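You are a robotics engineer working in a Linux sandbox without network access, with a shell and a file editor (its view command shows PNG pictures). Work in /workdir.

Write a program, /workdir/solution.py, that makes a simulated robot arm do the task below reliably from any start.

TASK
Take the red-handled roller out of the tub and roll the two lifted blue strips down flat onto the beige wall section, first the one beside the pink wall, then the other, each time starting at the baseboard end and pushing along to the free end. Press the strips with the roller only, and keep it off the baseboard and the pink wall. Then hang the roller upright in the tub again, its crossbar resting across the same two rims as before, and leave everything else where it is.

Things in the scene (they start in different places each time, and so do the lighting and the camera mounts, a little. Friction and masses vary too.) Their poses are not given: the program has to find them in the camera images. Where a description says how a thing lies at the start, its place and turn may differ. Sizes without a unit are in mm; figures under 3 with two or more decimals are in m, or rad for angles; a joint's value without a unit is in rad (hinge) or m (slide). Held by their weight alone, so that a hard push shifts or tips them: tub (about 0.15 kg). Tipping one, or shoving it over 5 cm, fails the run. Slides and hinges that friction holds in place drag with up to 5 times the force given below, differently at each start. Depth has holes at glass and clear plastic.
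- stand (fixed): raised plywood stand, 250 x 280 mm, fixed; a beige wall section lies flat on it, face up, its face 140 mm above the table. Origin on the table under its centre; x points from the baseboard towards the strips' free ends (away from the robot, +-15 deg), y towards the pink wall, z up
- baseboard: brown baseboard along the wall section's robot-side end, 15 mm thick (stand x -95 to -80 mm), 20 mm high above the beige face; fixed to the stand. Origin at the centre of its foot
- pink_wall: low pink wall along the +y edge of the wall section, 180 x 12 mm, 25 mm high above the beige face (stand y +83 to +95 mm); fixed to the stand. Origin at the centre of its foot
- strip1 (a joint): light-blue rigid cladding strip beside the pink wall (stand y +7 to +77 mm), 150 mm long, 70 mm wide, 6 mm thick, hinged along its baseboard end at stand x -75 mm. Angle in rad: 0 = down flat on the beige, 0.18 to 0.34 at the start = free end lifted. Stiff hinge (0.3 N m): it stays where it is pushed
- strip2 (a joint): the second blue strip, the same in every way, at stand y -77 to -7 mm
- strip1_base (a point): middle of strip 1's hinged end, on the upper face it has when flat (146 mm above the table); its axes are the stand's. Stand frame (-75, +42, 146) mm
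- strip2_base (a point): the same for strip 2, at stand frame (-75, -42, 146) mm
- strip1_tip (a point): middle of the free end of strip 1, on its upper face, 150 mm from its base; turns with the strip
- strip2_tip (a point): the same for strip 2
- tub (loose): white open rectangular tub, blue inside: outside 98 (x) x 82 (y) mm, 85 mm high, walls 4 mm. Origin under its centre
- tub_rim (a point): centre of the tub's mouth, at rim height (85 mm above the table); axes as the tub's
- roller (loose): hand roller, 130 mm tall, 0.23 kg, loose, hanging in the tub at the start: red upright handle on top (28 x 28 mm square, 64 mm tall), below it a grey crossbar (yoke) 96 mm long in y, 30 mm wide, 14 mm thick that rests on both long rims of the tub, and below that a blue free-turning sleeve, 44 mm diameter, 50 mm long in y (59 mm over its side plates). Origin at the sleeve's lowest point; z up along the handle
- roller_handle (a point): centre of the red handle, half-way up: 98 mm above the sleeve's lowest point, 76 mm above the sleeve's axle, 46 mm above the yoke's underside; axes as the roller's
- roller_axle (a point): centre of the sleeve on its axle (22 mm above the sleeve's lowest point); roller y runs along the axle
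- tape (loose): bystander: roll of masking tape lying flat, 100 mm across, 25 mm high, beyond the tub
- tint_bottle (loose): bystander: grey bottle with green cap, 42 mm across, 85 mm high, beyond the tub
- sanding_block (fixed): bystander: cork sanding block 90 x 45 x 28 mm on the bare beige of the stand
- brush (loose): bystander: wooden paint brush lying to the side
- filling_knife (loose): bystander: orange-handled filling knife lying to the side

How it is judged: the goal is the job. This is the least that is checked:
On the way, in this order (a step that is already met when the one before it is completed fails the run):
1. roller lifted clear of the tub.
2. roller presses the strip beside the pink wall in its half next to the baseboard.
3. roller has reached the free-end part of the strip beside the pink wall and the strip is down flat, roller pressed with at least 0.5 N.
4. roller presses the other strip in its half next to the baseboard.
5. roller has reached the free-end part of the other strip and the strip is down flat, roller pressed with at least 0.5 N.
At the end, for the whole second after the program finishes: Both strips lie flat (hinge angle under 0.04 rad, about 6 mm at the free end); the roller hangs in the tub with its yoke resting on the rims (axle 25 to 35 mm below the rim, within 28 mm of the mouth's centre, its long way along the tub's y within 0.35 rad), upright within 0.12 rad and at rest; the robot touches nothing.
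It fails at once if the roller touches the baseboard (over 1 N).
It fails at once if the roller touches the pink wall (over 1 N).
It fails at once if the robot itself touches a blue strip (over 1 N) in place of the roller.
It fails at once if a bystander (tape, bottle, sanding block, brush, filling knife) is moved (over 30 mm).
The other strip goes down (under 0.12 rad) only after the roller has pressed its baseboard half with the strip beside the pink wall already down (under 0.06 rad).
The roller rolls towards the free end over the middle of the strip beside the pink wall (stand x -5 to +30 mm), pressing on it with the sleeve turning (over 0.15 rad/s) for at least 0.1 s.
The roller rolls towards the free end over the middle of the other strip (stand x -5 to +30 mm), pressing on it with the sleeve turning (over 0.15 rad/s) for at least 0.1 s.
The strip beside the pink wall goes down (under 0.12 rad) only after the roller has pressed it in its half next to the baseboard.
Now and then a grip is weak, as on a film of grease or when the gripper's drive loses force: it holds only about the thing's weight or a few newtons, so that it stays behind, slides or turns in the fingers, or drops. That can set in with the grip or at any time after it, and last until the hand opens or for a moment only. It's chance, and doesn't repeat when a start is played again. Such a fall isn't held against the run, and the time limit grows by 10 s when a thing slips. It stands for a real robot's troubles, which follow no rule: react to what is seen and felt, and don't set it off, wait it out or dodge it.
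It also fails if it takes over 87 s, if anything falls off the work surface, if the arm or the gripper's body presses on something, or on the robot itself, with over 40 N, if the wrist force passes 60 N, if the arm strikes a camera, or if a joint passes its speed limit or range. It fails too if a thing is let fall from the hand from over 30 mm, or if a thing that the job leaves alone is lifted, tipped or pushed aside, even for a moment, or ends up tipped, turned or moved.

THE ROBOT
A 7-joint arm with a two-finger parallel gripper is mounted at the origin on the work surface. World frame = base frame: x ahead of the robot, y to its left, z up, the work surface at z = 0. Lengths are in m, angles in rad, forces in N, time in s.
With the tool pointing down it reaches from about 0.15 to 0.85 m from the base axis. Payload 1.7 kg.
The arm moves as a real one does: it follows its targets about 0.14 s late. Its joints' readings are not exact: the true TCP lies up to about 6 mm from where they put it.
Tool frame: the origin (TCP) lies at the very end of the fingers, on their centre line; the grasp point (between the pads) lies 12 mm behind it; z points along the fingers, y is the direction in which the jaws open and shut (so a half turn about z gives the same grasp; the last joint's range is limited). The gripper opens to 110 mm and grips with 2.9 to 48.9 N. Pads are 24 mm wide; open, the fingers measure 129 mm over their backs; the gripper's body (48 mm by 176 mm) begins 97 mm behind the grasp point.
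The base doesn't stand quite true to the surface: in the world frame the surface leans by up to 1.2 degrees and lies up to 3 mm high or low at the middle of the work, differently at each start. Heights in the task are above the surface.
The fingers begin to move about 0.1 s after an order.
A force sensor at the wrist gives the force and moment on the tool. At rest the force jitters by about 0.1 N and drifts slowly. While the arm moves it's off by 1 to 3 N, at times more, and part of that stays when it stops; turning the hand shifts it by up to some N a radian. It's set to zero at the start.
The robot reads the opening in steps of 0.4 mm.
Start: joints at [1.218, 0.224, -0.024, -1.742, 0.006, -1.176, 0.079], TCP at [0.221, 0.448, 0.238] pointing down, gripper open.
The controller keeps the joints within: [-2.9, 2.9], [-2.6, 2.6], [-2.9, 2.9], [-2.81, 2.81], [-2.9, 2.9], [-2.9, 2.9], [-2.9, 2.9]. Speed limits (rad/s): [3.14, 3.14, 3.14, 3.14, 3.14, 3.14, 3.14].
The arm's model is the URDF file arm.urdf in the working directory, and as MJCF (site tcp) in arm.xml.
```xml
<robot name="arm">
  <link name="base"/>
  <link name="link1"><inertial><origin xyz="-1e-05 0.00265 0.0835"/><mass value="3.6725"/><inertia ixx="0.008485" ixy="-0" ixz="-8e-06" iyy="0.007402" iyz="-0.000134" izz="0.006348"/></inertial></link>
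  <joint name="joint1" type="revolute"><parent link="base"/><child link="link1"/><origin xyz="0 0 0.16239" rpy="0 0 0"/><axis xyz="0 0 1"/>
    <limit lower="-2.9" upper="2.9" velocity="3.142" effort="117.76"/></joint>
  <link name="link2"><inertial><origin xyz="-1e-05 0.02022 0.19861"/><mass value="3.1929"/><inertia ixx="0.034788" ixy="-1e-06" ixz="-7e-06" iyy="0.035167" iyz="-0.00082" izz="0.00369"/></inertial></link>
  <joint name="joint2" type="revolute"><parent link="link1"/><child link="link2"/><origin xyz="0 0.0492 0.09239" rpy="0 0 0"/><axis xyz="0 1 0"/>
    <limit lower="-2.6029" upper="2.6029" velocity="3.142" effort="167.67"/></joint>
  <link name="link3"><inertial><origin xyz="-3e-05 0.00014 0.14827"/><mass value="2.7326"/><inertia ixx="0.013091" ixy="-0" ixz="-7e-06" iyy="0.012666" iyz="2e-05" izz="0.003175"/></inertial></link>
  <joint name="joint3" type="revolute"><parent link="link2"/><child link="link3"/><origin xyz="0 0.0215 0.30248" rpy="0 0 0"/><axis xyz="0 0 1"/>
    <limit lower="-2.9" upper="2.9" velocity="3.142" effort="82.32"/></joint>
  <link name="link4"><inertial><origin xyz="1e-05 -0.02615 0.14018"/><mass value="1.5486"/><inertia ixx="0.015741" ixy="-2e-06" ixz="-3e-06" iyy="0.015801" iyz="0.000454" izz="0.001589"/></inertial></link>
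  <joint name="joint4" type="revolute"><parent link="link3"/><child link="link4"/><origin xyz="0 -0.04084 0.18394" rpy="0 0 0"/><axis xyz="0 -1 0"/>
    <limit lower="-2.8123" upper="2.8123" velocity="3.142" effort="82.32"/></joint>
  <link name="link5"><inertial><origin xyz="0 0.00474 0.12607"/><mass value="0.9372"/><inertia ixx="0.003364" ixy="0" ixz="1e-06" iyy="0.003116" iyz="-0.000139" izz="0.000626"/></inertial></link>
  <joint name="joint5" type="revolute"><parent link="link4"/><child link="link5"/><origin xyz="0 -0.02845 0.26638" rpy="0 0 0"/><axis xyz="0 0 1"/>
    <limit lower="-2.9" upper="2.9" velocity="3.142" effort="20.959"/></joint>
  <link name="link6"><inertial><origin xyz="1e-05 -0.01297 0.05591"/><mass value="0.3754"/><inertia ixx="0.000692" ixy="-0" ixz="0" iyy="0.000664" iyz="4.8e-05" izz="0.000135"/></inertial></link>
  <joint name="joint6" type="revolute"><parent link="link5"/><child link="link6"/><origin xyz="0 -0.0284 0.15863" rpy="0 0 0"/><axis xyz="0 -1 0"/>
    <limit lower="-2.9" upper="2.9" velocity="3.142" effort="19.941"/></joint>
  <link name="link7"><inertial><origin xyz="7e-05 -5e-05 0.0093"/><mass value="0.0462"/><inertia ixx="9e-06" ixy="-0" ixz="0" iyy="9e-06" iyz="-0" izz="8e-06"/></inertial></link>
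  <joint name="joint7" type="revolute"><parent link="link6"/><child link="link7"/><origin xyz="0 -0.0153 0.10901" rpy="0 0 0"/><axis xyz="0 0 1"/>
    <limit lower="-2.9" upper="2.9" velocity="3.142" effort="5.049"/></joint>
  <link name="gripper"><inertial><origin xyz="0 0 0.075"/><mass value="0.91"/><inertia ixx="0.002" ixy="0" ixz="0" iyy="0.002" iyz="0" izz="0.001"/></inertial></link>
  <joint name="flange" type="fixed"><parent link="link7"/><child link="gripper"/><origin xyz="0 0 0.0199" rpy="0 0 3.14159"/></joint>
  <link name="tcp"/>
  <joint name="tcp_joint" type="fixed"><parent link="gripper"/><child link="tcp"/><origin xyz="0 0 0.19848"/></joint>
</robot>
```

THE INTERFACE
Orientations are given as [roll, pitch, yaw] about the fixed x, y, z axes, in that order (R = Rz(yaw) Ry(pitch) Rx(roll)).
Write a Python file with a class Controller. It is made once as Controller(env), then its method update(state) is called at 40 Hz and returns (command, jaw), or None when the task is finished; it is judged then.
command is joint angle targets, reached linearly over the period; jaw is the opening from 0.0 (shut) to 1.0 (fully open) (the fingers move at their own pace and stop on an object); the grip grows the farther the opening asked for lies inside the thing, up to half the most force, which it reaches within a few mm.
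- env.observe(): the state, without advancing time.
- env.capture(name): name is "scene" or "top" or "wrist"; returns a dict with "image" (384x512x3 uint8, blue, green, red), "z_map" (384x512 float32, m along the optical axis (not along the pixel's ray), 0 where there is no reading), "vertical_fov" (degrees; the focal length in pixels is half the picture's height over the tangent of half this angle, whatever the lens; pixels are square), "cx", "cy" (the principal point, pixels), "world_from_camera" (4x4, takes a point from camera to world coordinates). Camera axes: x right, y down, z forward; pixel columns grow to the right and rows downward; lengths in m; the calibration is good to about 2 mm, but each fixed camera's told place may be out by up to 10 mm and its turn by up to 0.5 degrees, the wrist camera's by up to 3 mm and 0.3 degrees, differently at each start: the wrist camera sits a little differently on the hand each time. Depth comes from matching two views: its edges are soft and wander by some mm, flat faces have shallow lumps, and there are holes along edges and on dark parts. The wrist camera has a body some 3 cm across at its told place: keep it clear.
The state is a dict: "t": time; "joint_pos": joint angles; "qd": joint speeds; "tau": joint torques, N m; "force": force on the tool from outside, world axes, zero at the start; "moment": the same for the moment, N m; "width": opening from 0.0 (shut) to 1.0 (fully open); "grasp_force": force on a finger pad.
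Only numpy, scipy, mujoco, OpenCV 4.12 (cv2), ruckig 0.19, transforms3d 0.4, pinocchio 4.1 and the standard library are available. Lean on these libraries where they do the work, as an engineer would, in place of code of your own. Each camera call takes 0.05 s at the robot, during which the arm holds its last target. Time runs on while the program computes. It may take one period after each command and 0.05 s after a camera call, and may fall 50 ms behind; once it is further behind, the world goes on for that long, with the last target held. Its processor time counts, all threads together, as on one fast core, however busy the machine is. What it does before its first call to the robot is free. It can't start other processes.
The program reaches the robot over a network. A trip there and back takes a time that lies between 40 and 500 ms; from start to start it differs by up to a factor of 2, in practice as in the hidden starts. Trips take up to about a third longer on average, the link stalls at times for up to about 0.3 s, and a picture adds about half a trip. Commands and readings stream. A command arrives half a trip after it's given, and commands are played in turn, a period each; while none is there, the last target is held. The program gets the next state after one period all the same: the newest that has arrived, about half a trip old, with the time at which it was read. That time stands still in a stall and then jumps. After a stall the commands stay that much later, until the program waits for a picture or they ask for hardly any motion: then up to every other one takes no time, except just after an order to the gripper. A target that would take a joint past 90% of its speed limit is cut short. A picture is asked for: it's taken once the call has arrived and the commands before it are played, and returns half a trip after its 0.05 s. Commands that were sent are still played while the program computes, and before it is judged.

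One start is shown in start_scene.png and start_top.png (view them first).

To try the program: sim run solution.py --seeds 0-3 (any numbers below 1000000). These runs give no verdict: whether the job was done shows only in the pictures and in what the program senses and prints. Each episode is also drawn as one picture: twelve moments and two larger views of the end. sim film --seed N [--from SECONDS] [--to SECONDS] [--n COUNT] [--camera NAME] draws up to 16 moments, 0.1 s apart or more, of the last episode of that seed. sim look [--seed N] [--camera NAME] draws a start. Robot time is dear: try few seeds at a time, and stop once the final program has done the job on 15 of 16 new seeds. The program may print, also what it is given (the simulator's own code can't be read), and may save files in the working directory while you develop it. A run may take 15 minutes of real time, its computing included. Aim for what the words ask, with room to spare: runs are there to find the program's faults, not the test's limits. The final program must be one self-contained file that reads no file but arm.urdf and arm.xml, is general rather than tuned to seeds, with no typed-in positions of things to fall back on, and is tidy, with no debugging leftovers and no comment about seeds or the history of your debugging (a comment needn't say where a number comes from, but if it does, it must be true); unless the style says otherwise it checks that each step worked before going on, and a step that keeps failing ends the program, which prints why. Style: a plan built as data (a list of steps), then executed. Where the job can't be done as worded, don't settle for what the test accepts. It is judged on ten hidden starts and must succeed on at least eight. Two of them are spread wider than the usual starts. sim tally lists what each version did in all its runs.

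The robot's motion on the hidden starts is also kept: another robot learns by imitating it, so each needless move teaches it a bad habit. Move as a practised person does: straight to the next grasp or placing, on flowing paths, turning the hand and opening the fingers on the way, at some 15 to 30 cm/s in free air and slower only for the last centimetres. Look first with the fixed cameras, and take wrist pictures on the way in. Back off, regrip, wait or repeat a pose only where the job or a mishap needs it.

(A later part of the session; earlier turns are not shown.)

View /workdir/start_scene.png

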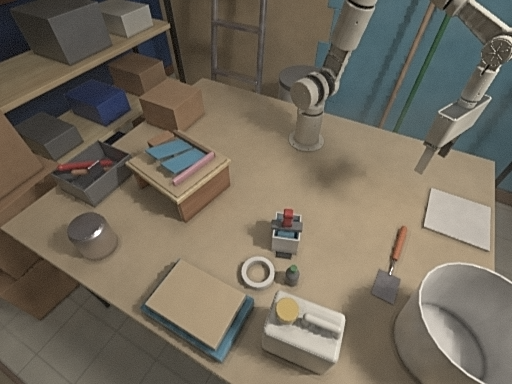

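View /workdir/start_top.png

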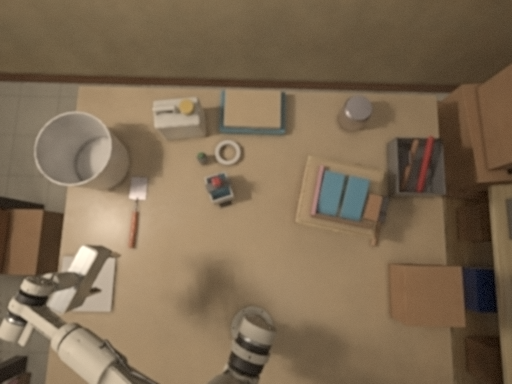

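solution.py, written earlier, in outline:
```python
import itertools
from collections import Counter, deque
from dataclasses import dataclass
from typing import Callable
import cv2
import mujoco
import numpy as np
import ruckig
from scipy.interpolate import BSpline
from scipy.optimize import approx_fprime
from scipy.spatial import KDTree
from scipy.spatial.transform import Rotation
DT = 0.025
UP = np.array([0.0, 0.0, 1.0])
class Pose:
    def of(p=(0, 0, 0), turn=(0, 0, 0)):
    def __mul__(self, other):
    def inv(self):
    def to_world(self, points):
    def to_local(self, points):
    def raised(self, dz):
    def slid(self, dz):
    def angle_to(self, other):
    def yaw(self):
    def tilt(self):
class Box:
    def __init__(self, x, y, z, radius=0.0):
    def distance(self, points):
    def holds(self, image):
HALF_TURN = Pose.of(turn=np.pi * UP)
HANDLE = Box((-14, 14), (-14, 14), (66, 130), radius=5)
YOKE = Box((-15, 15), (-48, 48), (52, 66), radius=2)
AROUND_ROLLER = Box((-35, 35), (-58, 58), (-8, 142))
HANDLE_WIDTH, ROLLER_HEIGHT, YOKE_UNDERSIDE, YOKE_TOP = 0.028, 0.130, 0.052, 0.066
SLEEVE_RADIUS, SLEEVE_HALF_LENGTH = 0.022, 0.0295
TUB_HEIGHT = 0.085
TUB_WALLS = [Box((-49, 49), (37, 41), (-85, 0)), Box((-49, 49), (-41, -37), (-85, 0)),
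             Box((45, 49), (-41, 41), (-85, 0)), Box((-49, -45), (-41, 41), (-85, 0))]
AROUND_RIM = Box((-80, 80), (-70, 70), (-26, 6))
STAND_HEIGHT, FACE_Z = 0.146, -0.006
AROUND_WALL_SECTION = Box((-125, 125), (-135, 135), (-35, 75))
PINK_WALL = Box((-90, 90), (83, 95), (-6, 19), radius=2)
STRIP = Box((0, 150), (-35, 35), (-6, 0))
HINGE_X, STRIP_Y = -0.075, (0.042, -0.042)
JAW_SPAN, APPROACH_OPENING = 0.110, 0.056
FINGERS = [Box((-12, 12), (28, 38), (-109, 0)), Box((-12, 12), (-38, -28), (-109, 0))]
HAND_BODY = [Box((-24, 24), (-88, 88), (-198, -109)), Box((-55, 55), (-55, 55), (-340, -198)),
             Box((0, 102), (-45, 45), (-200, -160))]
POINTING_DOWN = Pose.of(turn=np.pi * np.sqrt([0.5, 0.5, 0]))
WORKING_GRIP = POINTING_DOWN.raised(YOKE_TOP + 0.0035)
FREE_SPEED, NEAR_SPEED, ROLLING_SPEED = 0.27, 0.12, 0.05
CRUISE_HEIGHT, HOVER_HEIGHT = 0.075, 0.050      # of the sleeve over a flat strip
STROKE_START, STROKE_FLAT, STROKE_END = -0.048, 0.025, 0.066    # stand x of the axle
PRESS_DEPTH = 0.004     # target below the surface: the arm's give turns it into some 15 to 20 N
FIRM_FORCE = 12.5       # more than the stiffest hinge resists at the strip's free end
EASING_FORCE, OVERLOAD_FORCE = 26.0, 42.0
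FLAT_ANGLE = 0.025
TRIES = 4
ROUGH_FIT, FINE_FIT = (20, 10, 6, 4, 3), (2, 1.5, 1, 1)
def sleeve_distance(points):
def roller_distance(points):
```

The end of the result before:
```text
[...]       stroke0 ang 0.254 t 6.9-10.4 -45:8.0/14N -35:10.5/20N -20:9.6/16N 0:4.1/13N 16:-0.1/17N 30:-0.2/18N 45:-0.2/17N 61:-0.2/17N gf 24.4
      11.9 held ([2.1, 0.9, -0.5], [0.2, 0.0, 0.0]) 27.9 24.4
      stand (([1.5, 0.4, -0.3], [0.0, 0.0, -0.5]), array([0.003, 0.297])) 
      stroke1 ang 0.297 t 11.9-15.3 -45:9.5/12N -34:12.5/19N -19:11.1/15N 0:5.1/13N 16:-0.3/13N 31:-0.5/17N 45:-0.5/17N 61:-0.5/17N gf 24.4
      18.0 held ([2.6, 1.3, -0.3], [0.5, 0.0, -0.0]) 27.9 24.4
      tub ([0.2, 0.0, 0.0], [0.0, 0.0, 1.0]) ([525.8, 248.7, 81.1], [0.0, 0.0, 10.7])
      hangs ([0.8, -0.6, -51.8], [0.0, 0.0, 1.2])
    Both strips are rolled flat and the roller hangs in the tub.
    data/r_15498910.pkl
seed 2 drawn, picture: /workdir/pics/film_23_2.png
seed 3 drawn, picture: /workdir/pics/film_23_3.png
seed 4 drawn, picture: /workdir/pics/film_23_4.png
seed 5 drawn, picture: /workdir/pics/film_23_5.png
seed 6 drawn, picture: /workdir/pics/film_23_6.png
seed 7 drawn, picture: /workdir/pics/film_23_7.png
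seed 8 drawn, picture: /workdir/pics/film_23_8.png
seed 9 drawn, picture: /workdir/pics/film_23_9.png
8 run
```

```bash
cd /workdir; sim film --seed 7 --from 7.6 --to 16.6 --n 16 --camera wrist
```

```text
picture: /workdir/pics/part_0_7.png
```

View /workdir/pics/part_0_7.png

```bash
cd /workdir; cat > dev/mk.sh <<'E'
#!/bin/bash
# usage: mk.sh name 'condition'   (test only: opens the jaws once to imitate a drop)
cat solution.py dev/wrap.py > dev/$1.py
cat >> dev/$1.py <<F
_I={'n':0,'p0':None}
def _inject(s,st,r):
    job=s.job;p=s.robot.target.p
    if job.grip and _I['p0'] is None: _I['p0']=p.copy()
    if _I['n']==0 and job.grip:
        rise=p[2]-_I['p0'][2];away=np.linalg.norm((p-_I['p0'])[:2]);L=job.stand.to_local((s.robot.target*job.grip.inv()).p);measured=job.stand_measured
        if $2: _I['n']=1;print('  INJECT',st['t'])
    if 0<_I['n']<16: _I['n']+=1;return r[0],0.29
    return r
_ff=find_fallen_roller
def find_fallen_roller(v,u,h):
    r=_ff(v,u,h);print('  fallen',h.round(3),_s(r));return r
_rg=Job.rescue_grip
def _rg2(s,r,p):
    o=_rg(s,r,p);print('  rescue',o and (_s(o[0]),_s(r*o[0])));return o
Job.rescue_grip=_rg2
F
E
chmod +x dev/mk.sh; dev/mk.sh ia 'rise>0.002'; dev/mk.sh ib 'away>0.06'; dev/mk.sh ic 'measured and L[0]>0.05 and L[2]>0.001'
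sim run dev/ia.py --seeds 10; sim run dev/ib.py --seeds 5-6; sim run dev/ic.py --seeds 11
```

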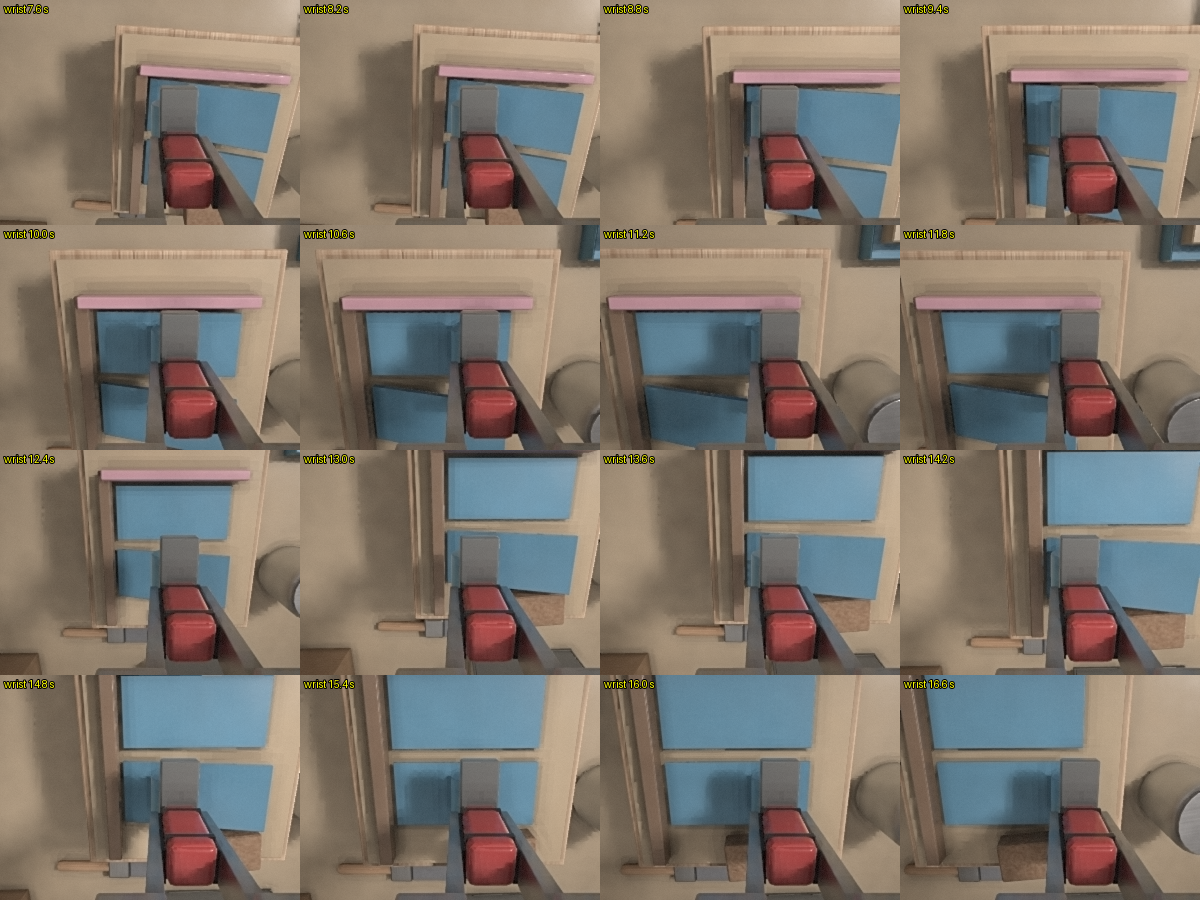

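```text
seed 10: ran (28.53 s, 0.45 s of it while the program computed)
  peaks (forces smoothed over 0.04 s; joint_speed as a share of its limit): {'wrist_N': 21.33, 'joint_speed': 0.45}
  printed:
      tub ([-5.6, -0.3, 0.0], [0.0, 0.0, -1.2]) ([411.3, 209.9, 86.5], [0.0, 0.0, 23.3])
      INJECT 4.125
    4.9 s, roll the strip beside the pink wall: the roller slipped out of the fingers
      hangs ([3.4, -0.2, -51.9], [0.0, 0.0, 0.9])
      tub ([-2.6, -0.5, 0.0], [0.0, 0.0, -1.6]) ([409.7, 208.7, 86.3], [0.0, 0.0, 23.3])
      12.6 held ([-0.8, 0.4, 0.1], [-0.1, 0.0, -0.0]) 27.9 24.4
      stand (([-2.2, -2.6, -0.7], [0.4, 1.4, -0.8]), array([0.223, 0.205])) ([377.5, -344.7, 144.1], [0.0, 0.0, 3.3])
      stroke0 ang 0.223 t 12.6-16.0 -46:5.5/7N -34:6.7/7N -19:6.4/9N 1:1.3/8N 16:-2.9/7N 30:-3.8/21N 45:-3.9/24N 62:-3.9/24N gf 32.7
      17.6 held ([-0.7, 3.5, 3.0], [0.2, 0.0, -0.0]) 27.9 24.9
      stand (([1.4, 1.1, -0.3], [0.0, 0.0, -0.4]), array([0.003, 0.208])) 
      stroke1 ang 0.208 t 17.6-21.1 -46:6.0/10N -34:8.0/16N -19:7.2/15N 0:2.5/12N 16:-0.6/16N 31:-0.7/20N 46:-0.7/19N 59:-0.6/20N gf 30.9
      24.3 held ([-0.7, 4.1, 3.2], [0.3, 0.0, 0.0]) 27.9 24.7
      tub ([-0.4, -0.2, 0.0], [0.0, 0.0, -0.1]) ([407.5, 207.2, 86.3], [0.0, 0.0, 21.7])
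      hangs ([0.7, -1.4, -51.9], [0.0, 0.0, 1.6])
    Both strips are rolled flat and the roller hangs in the tub.
    data/r_15617273.pkl
seed 10 drawn, picture: /workdir/pics/film_24_10.png
1 run
seed 5: ran (46.58 s, 0.49 s of it while the program computed)
  peaks (forces smoothed over 0.04 s; joint_speed as a share of its limit): {'wrist_N': 19.34, 'joint_speed': 0.32}
  printed:
      tub ([-6.3, -0.2, 0.0], [0.0, 0.0, -0.3]) ([542.0, 298.0, 85.4], [0.0, 0.0, -21.8])
      INJECT 5.2583
    6.1 s, roll the strip beside the pink wall: the roller slipped out of the fingers
      fallen [0.575 0.132 0.027] ([526.8, 214.7, 22.1], [174.7, -84.8, -56.6])
      rescue (([-2.5, 0.0, 92.3], [-180.0, 55.0, 0.0]), ([569.9, 133.8, 11.3], [-179.4, -40.2, 117.7]))
      18.0 held ([1.6, 82.3, 16.7], [0.0, -54.7, 90.0]) 28.3 23.7
      19.4 held ([1.6, 82.6, 16.8], [-0.0, -54.9, 90.0]) 28.3 23.7
      tub ([-0.1, 3.1, 0.0], [0.0, 0.0, 0.3]) ([536.1, 300.1, 85.4], [0.0, 0.0, -22.0])
      hangs ([0.0, 0.0, -52.0], [0.0, 0.0, 180.0])
      tub ([-1.7, -1.4, 0.0], [0.0, 0.0, -0.2]) ([538.1, 300.5, 85.5], [0.0, 0.0, -21.9])
      30.3 held ([1.9, 1.3, 0.1], [0.3, 0.0, 0.0]) 27.9 24.4
      stand (([-0.2, 0.3, 2.4], [0.7, 0.6, -0.6]), array([0.305, 0.213])) ([465.8, -341.3, 133.4], [0.0, 0.0, -5.8])
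      stroke0 ang 0.305 t 30.3-33.7 -46:9.7/11N -34:11.0/9N -19:9.5/7N 0:2.7/6N 17:0.2/17N 30:0.2/21N 45:0.2/21N 60:0.1/20N gf 24.4
      35.2 held ([2.0, 0.9, 0.1], [0.2, 0.0, -0.0]) 27.9 24.4
      stand (([2.0, 0.5, -0.5], [0.0, 0.0, -0.3]), array([0.004, 0.216])) 
      stroke1 ang 0.216 t 35.2-38.6 -45:7.0/13N -34:9.4/20N -19:8.6/16N 1:3.3/13N 15:0.4/16N 30:0.3/19N 45:0.3/18N 59:0.4/18N gf 24.4
      42.2 held ([2.2, 1.9, -0.1], [0.5, 0.0, 0.0]) 27.9 24.4
      tub ([-0.4, 0.5, 0.0], [0.0, 0.0, 0.4]) ([536.0, 299.8, 85.5], [0.0, 0.0, -22.0])
      hangs ([0.8, -1.3, -51.9], [0.0, 0.0, 0.7])
    Both strips are rolled flat and the roller hangs in the tub.
    data/r_15661754.pkl
seed 6: ran (15.22 s, 1.41 s of it while the program computed)
  peaks (forces smoothed over 0.04 s; joint_speed as a share of its limit): {'wrist_N': 3.73, 'joint_speed': 0.27}
  printed:
      tub ([3.3, 2.8, 0.0], [0.0, 0.0, 0.3]) ([507.9, -307.8, 86.7], [0.0, 0.0, -9.4])
      INJECT 6.7917
    7.5 s, roll the strip beside the pink wall: the roller slipped out of the fingers
      fallen [ 0.522 -0.     0.038] ([522.8, -98.4, 76.7], [117.9, -2.0, -172.0])
      rescue None
    9.4 s, fetch the dropped roller: the dropped roller lies where the hand can't take it
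      fallen [ 0.522 -0.002  0.037] ([521.2, -105.1, 80.9], [118.2, -3.0, -173.9])
      rescue None
    11.2 s, fetch the dropped roller: the dropped roller lies where the hand can't take it
      fallen [ 0.521 -0.001  0.036] None
    12.4 s, fetch the dropped roller: the wrist camera doesn't show the dropped roller
      fallen [ 0.522 -0.     0.038] None
    13.6 s, fetch the dropped roller: the wrist camera doesn't show the dropped roller
    Stopping: could not fetch the dropped roller.
    data/r_15636636.pkl
seed 5 drawn, picture: /workdir/pics/film_26_5.png
seed 6 drawn, picture: /workdir/pics/film_26_6.png
2 run
seed 11: ran (44.48 s, 0.59 s of it while the program computed)
  peaks (forces smoothed over 0.04 s; joint_speed as a share of its limit): {'wrist_N': 36.01, 'joint_speed': 0.38}
  printed:
      tub ([3.4, -0.9, 0.0], [0.0, 0.0, 2.7]) ([486.5, 71.8, 78.0], [0.0, 0.0, 10.0])
      6.8 held ([2.0, -0.4, 0.4], [-0.8, 0.0, -0.0]) 27.9 24.4
      stand (([10.3, -4.9, -9.9], [-0.6, -0.2, -2.0]), array([0.325, 0.198])) ([483.3, -183.3, 150.9], [0.0, 0.0, 7.3])
      stroke0 ang 0.325 t 6.8-10.3 -46:11.2/19N -35:13.2/18N -19:11.4/16N 0:4.8/13N 17:0.1/17N 31:-0.0/20N 46:-0.1/20N 61:-0.1/19N gf 24.3
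      INJECT 10.525
    11.3 s, roll the other strip: the roller slipped out of the fingers
      fallen [ 0.455 -0.134  0.204] ([555.3, -152.9, 157.8], [-8.2, 74.3, 165.6])
      rescue (([2.5, -0.0, 92.3], [-180.0, 55.0, -180.0]), ([466.2, -143.6, 180.1], [-177.7, -19.5, -7.3]))
      20.9 held ([1.6, 70.6, 18.5], [-0.0, 54.4, -90.0]) 27.9 24.2
      22.4 held ([1.7, 70.9, 18.8], [-0.0, 54.6, -90.0]) 27.9 24.2
      tub ([0.2, -0.5, 0.0], [0.0, 0.0, 0.2]) ([490.1, 71.4, 78.0], [0.0, 0.0, 12.7])
      hangs ([0.0, 0.0, -52.0], [0.0, 0.0, 180.0])
      tub ([-1.5, 2.1, 0.0], [0.0, 0.0, 2.0]) ([493.0, 69.9, 78.1], [0.0, 0.0, 10.6])
      34.5 held ([1.7, -1.5, 0.5], [-1.3, 0.0, -0.0]) 27.9 24.3
      stand (([1.5, 1.2, -0.3], [0.0, 0.0, -0.5]), array([0.002, 0.196])) 
      stroke1 ang 0.196 t 34.5-38.0 -46:6.8/19N -34:8.4/19N -20:7.1/16N 1:2.4/12N 16:0.3/18N 30:0.2/20N 45:0.1/19N 60:0.1/18N gf 24.2
      40.2 held ([1.7, -0.0, 0.1], [-0.7, 0.0, -0.0]) 27.9 24.3
      tub ([0.1, 0.4, 0.0], [0.0, 0.0, 0.2]) ([491.1, 71.7, 78.1], [0.0, 0.0, 12.5])
      hangs ([0.9, -0.9, -52.0], [0.0, 0.0, 0.1])
    Both strips are rolled flat and the roller hangs in the tub.
    data/r_15707354.pkl
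seed 11 drawn, picture: /workdir/pics/film_27_11.png
1 run
```

View /workdir/pics/film_26_6.png

```bash
cd /workdir; cat > dev/lg.py <<'E'
import pickle,numpy as np,sys
sys.path.insert(0,'/workdir');from solution import *
np.set_printoptions(precision=1,suppress=True)
d=pickle.load(open(sys.argv[1],'rb'));A=Arm();print([(n,round(st['t'],1)) for n,st,c in d['shots']])
for st,q,j in d['log'][::int(sys.argv[4])]:
    if float(sys.argv[2])<st['t']<float(sys.argv[3]): print(round(st['t'],2),A.tool(q).p*1000,A.tool(st['joint_pos']).p*1000,st['force'],round(st['width']*110,1),round(st['grasp_force'],1),round(j,2))
E
python dev/lg.py data/r_15707354.pkl 11 31 8; sim film --seed 11 --from 11 --to 30 --n 16
```

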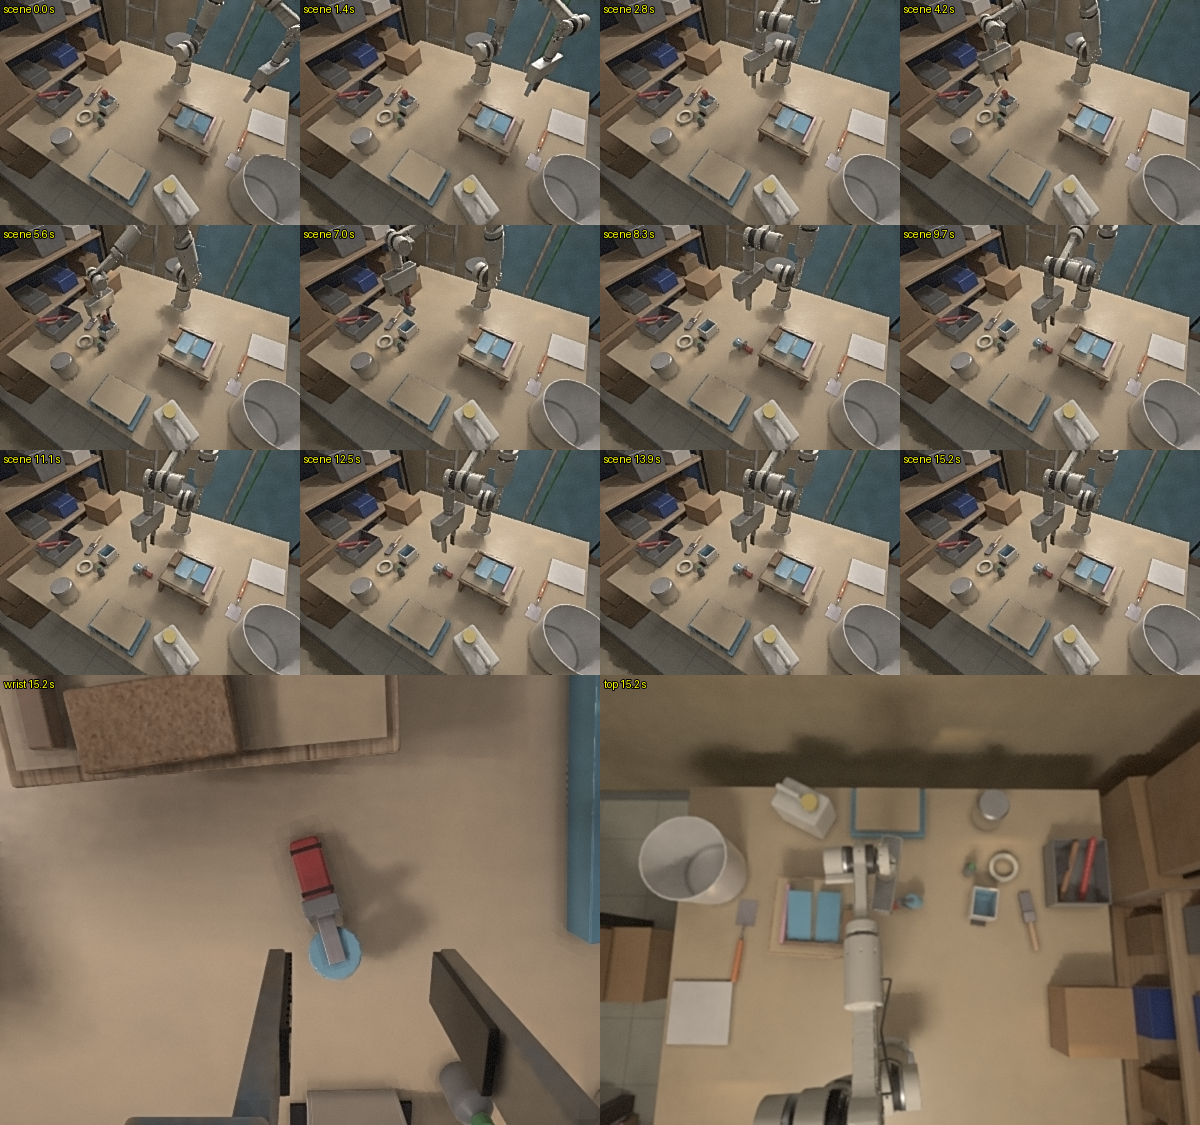

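```text
[('wrist', 0.2), ('top', 0.5), ('wrist', 2.9), ('wrist', 6.8), ('top', 11.8), ('wrist', 13.0), ('wrist', 20.9), ('wrist', 22.4), ('wrist', 27.1), ('wrist', 30.5), ('wrist', 34.5), ('wrist', 40.2), ('wrist', 43.1)]
11.07 [ 493.5 -192.2  285. ] [ 545.1 -146.4  252.8] [0.7 0.  0.5] 31.8 0.0 0.0
11.28 [ 458.1 -223.5  277.4] [ 516.5 -173.9  281.9] [ 1.1 -0.2  0.6] 18.5 0.0 0.0
11.47 [ 445.8 -233.8  271.3] [ 477.2 -207.8  283.1] [-0.2  0.5  0.2] 0.4 0.0 0.0
11.94 [ 446.3 -228.6  274.6] [ 446.6 -233.4  271.4] [0.4 0.1 0.2] 0.4 0.0 0.51
12.14 [ 449.1 -199.5  290. ] [ 446.4 -233.   271.9] [ 0.6 -0.4  0.4] 14.1 0.0 0.51
12.34 [ 453.2 -157.5  302.4] [ 446.7 -216.9  280.6] [-0.3 -0.9 -0.5] 45.6 0.0 0.51
12.54 [ 455.3 -135.4  304.2] [ 451.3 -179.5  296.9] [-0.2 -0.9  1.4] 55.8 0.0 0.51
13.4 [ 455.4 -133.9  304.2] [ 455.4 -134.2  304.2] [ 0.4  0.1 -0.1] 56.2 0.0 0.51
13.6 [ 455.3 -134.1  304. ] [ 455.4 -134.   304.2] [0.2 0.1 0. ] 56.2 0.0 0.51
13.8 [ 454.7 -134.5  303.5] [ 455.1 -133.9  304. ] [0.1 0.2 0.2] 56.2 0.0 0.51
14.0 [ 453.9 -135.2  302.9] [ 455.  -133.8  303.7] [0.6 0.1 0.5] 56.2 0.0 0.51
14.2 [ 453.1 -136.1  302.5] [ 454.3 -134.3  303.1] [ 0.  -0.5 -0.1] 56.2 0.0 0.51
14.4 [ 452.2 -137.   302.4] [ 453.4 -135.1  302.7] [ 0.  -0.   0.3] 56.2 0.0 0.51
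14.6 [ 451.2 -138.   302.4] [ 452.5 -135.9  302.4] [0.3 0.2 0.1] 56.2 0.0 0.51
14.8 [ 450.1 -139.2  302.6] [ 451.5 -136.9  302.3] [-0.4  0.4  0.1] 56.2 0.0 0.51
15.0 [ 448.9 -140.5  303. ] [ 450.5 -137.9  302.5] [-0.5 -0.1 -0. ] 56.2 0.0 0.51
15.2 [ 447.5 -141.9  303.5] [ 449.3 -139.2  302.7] [-1.3  0.5 -0.5] 56.2 0.0 0.51
15.4 [ 446.4 -143.1  304.1] [ 448.1 -140.5  303.2] [-1.1  0.2 -0.3] 56.2 0.0 0.51
15.6 [ 446.1 -143.4  304.2] [ 446.7 -141.8  303.8] [-0.6  0.8  0.2] 56.2 0.0 0.51
15.8 [ 446.1 -143.5  302.8] [ 445.8 -142.6  304.2] [-0.8  0.3  0.1] 56.2 0.0 0.51
16.0 [ 446.2 -143.5  284.9] [ 446.1 -143.1  304.2] [-0.6  0.5 -0.2] 56.2 0.0 0.51
16.2 [ 446.8 -143.5  261.3] [ 446.5 -143.5  296.4] [-1.   0.5  0.7] 56.2 0.0 0.51
16.4 [ 448.3 -143.5  237.8] [ 446.3 -143.4  273.6] [-0.5  0.9 -0.4] 56.2 0.0 0.51
16.6 [ 453.8 -143.5  215. ] [ 447.3 -143.5  250. ] [-1.1  0.5  0.1] 56.2 0.0 0.51
16.8 [ 461.6 -143.5  192.8] [ 449.9 -144.1  226.7] [-1.3  0.2 -0.5] 56.2 0.0 0.51
17.0 [ 466.1 -143.6  180.4] [ 457.2 -144.3  204.4] [-0.7  0.4 -0.4] 56.2 0.0 0.51
17.2 [ 466.2 -143.6  180.1] [ 463.8 -143.8  185.1] [-1.   0.  -0.6] 56.2 0.0 0.0
17.4 [ 466.2 -143.6  180.1] [ 466.  -143.6  180.5] [-1.   0.3 -0.2] 52.6 0.0 0.0
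17.6 [ 466.2 -143.6  180.2] [ 466.2 -143.5  180.5] [-0.8  0.5 -0.7] 27.9 24.2 0.0
17.8 [ 466.2 -143.6  192. ] [ 466.2 -143.5  180.3] [-1.   0.5 -0.1] 27.9 24.2 0.0
18.0 [ 466.2 -143.6  225.5] [ 464.7 -143.   181.7] [-0.9 -0.  -3.4] 27.9 24.2 0.0
18.2 [ 466.2 -143.6  261.3] [ 465.3 -143.2  205.7] [-1.2  0.4 -3.2] 27.9 24.2 0.0
18.4 [ 466.2 -143.6  296.9] [ 465.9 -143.3  241.1] [-0.9 -0.  -2.3] 27.9 24.2 0.0
18.6 [ 466.2 -143.6  318.6] [ 465.9 -143.3  276.9] [-1.5  0.7 -2.3] 27.9 24.2 0.0
18.8 [ 466.3 -143.4  320. ] [ 466.4 -143.4  308.4] [-0.9  0.3 -1.7] 27.9 24.2 0.0
19.0 [ 469.1 -135.6  316.6] [ 466.1 -143.5  318.7] [-1.   0.3 -2.1] 27.9 24.2 0.0
19.2 [ 475.9 -111.7  307.5] [ 466.3 -140.6  319. ] [-1.4  0.3 -1.8] 27.9 24.2 0.0
19.4 [481.2 -79.3 298.5] [ 471.4 -125.4  313.1] [-1.9  0.  -2.1] 27.9 24.2 0.0
19.6 [483.5 -47.3 293.9] [478.6 -96.8 303.4] [-0.5 -0.2 -2. ] 27.9 24.2 0.0
19.8 [484.1 -16.  293.7] [482.9 -64.6 295.9] [ 0.8  0.2 -2.7] 27.9 24.2 0.0
20.0 [484.6  15.2 297.5] [484.5 -33.  293.1] [-0.1  0.5 -2.4] 27.9 24.2 0.0
20.2 [485.9  46.1 304.3] [485.   -1.8 294.6] [ 1.3  0.2 -1.2] 27.9 24.2 0.0
20.4 [487.3  66.2 309.7] [485.9  29.7 299.7] [ 1.  -0.5 -1.1] 27.9 24.2 0.0
20.6 [487.7  70.9 311. ] [487.6  56.9 305. ] [ 0.6  0.3 -2.6] 27.9 24.2 0.0
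21.07 [487.8  71.  306.8] [487.7  70.7 311.1] [ 0.6  0.5 -2. ] 27.9 24.2 0.0
21.27 [488.2  71.4 285.4] [487.7  70.7 311.1] [ 0.8  0.5 -1.5] 27.9 24.2 0.0
21.47 [488.7  71.9 261.5] [488.4  71.  297.6] [ 1.4  0.1 -1.9] 27.9 24.2 0.0
21.67 [489.2  72.3 237.7] [488.6  71.4 274. ] [ 0.4  0.8 -1.9] 27.9 24.2 0.0
21.87 [489.7  72.8 214. ] [489.1  72.  250.3] [ 0.2  0.7 -1.4] 27.9 24.2 0.0
22.07 [490.   73.1 200.5] [489.5  72.5 226.6] [ 0.6  0.6 -2. ] 27.9 24.2 0.0
22.54 [490.1  73.  198.6] [490.1  73.1 200.5] [ 1.   0.5 -1.9] 27.9 24.2 0.0
22.74 [490.3  72.8 180.2] [490.1  73.1 200.2] [ 0.7  0.4 -1.8] 27.9 24.2 0.0
22.94 [490.3  72.8 156.2] [490.4  73.1 191.3] [ 1.   0.7 -0.6] 27.9 24.2 0.0
23.14 [490.3  72.8 132.2] [490.1  73.2 168.4] [ 1.   0.8 -2.1] 27.9 24.2 0.0
23.34 [490.3  72.8 113.8] [490.3  72.9 144.7] [ 1.1  1.2 -1.4] 27.9 24.2 0.0
23.54 [490.3  72.8 112.2] [490.2  72.8 122.1] [ 1.4  1.2 -2.9] 27.9 24.2 0.0
23.74 [490.3  72.8 112.2] [489.3  72.1 118. ] [ 3.4  4.  17.6] 27.9 24.5 0.0
23.94 [490.3  72.8 112.2] [489.3  72.2 118. ] [ 2.6  3.6 18.8] 27.9 24.5 0.0
24.14 [490.3  72.8 112.2] [489.3  72.2 118. ] [ 2.7  3.6 18.9] 27.9 24.5 0.0
24.34 [490.3  72.8 112.2] [489.3  72.2 118. ] [ 2.6  3.6 18.8] 27.9 24.5 0.0
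24.54 [490.3  72.8 112. ] [489.3  72.2 118. ] [ 2.6  3.7 18.8] 27.9 24.5 0.0
24.74 [490.3  72.8 111. ] [489.3  72.2 118. ] [ 2.6  3.6 18.8] 27.9 24.5 0.0
24.94 [490.3  72.8 110. ] [489.3  72.2 118. ] [ 2.6  4.2 21.3] 27.9 24.5 0.0
25.14 [490.3  72.8 109. ] [489.3  72.4 117.9] [ 3.7  5.5 24.9] 27.9 24.5 0.0
25.34 [490.3  72.8 108. ] [489.2  72.6 117.8] [ 4.6  6.5 28.4] 27.9 24.5 0.0
25.54 [490.3  72.8 107.1] [489.2  72.8 117.6] [ 4.3  7.5 32.2] 27.9 24.5 0.51
25.74 [490.3  72.8 107.1] [489.1  73.  117.5] [ 4.2  8.4 34.7] 27.9 24.5 0.51
25.94 [490.9  72.9 107.6] [490.5  73.1 107.6] [ 0.8  0.7 -0. ] 45.2 0.0 0.51
26.14 [505.6  76.2 118.2] [490.1  72.7 106.9] [0.7 0.4 0.3] 55.8 0.0 0.51
26.34 [536.   83.2 140.4] [495.4  73.7 111.5] [ 0.5 -0.1 -0.3] 56.2 0.0 0.51
26.54 [564.5  89.6 161.1] [519.5  79.1 128.7] [ 0.6 -0.   0.3] 56.2 0.0 0.51
26.74 [573.7  91.8 167.8] [550.2  86.1 150.4] [1.6 0.6 0.6] 56.2 0.0 0.51
27.22 [573.8  91.8 170.5] [573.4  91.4 167.7] [0.8 0.3 0. ] 56.2 0.0 0.51
27.42 [573.8  91.8 196.2] [573.6  91.7 168.3] [ 0.8  0.5 -0.1] 56.2 0.0 0.51
27.62 [573.8  91.8 242. ] [573.3  91.8 179.2] [ 1.1 -0.8 -0.9] 56.2 0.0 0.51
27.82 [573.8  91.8 274.9] [573.9  91.8 217.6] [0.3 0.2 0.6] 56.2 0.0 0.51
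28.02 [573.8  91.8 281. ] [574.2  91.9 259.9] [0.5 1.3 0.4] 56.2 0.0 0.51
28.22 [573.5  91.7 280. ] [574.   91.8 278.7] [0.7 0.4 0.4] 56.2 0.0 0.51
28.42 [571.4  91.2 274.6] [573.8  91.8 280.5] [0.6 0.6 0.2] 56.2 0.0 0.51
28.62 [566.5  90.  265.3] [573.   91.4 276.8] [ 0.4  0.8 -0.4] 56.2 0.0 0.51
28.82 [559.7  88.2 255.8] [569.7  90.2 269.6] [0.6 0.2 0.2] 56.2 0.0 0.51
29.02 [551.   85.9 246.5] [563.7  88.6 261. ] [ 0.8  0.7 -0.1] 56.2 0.0 0.51
29.22 [540.3  83.1 237.7] [556.   86.6 251.9] [1.1 0.6 0.4] 56.2 0.0 0.51
29.42 [527.7  80.  229.1] [546.4  84.1 242.9] [ 1.1  0.1 -0.3] 56.2 0.0 0.51
29.62 [513.1  76.4 220.9] [534.9  81.2 234.3] [ 0.9 -0.2 -0.8] 56.2 0.0 0.51
29.82 [498.6  72.9 214. ] [521.3  77.9 225.9] [0.8 0.8 0.7] 56.2 0.0 0.51
30.02 [491.1  71.2 210.8] [505.9  74.2 218.3] [-0.2  0.1  0.4] 56.2 0.0 0.51
30.49 [490.4  71.  210.4] [490.7  70.8 211. ] [ 0.4  0.2 -0. ] 56.2 0.0 0.51
30.69 [491.7  70.4 199.1] [490.6  71.  210.5] [0.5 0.  0.2] 56.2 0.0 0.51
30.89 [493.   69.9 168.9] [491.4  71.2 207.8] [ 0.6 -0.2  1.2] 56.2 0.0 0.51
picture: /workdir/pics/part_1_11.png
```

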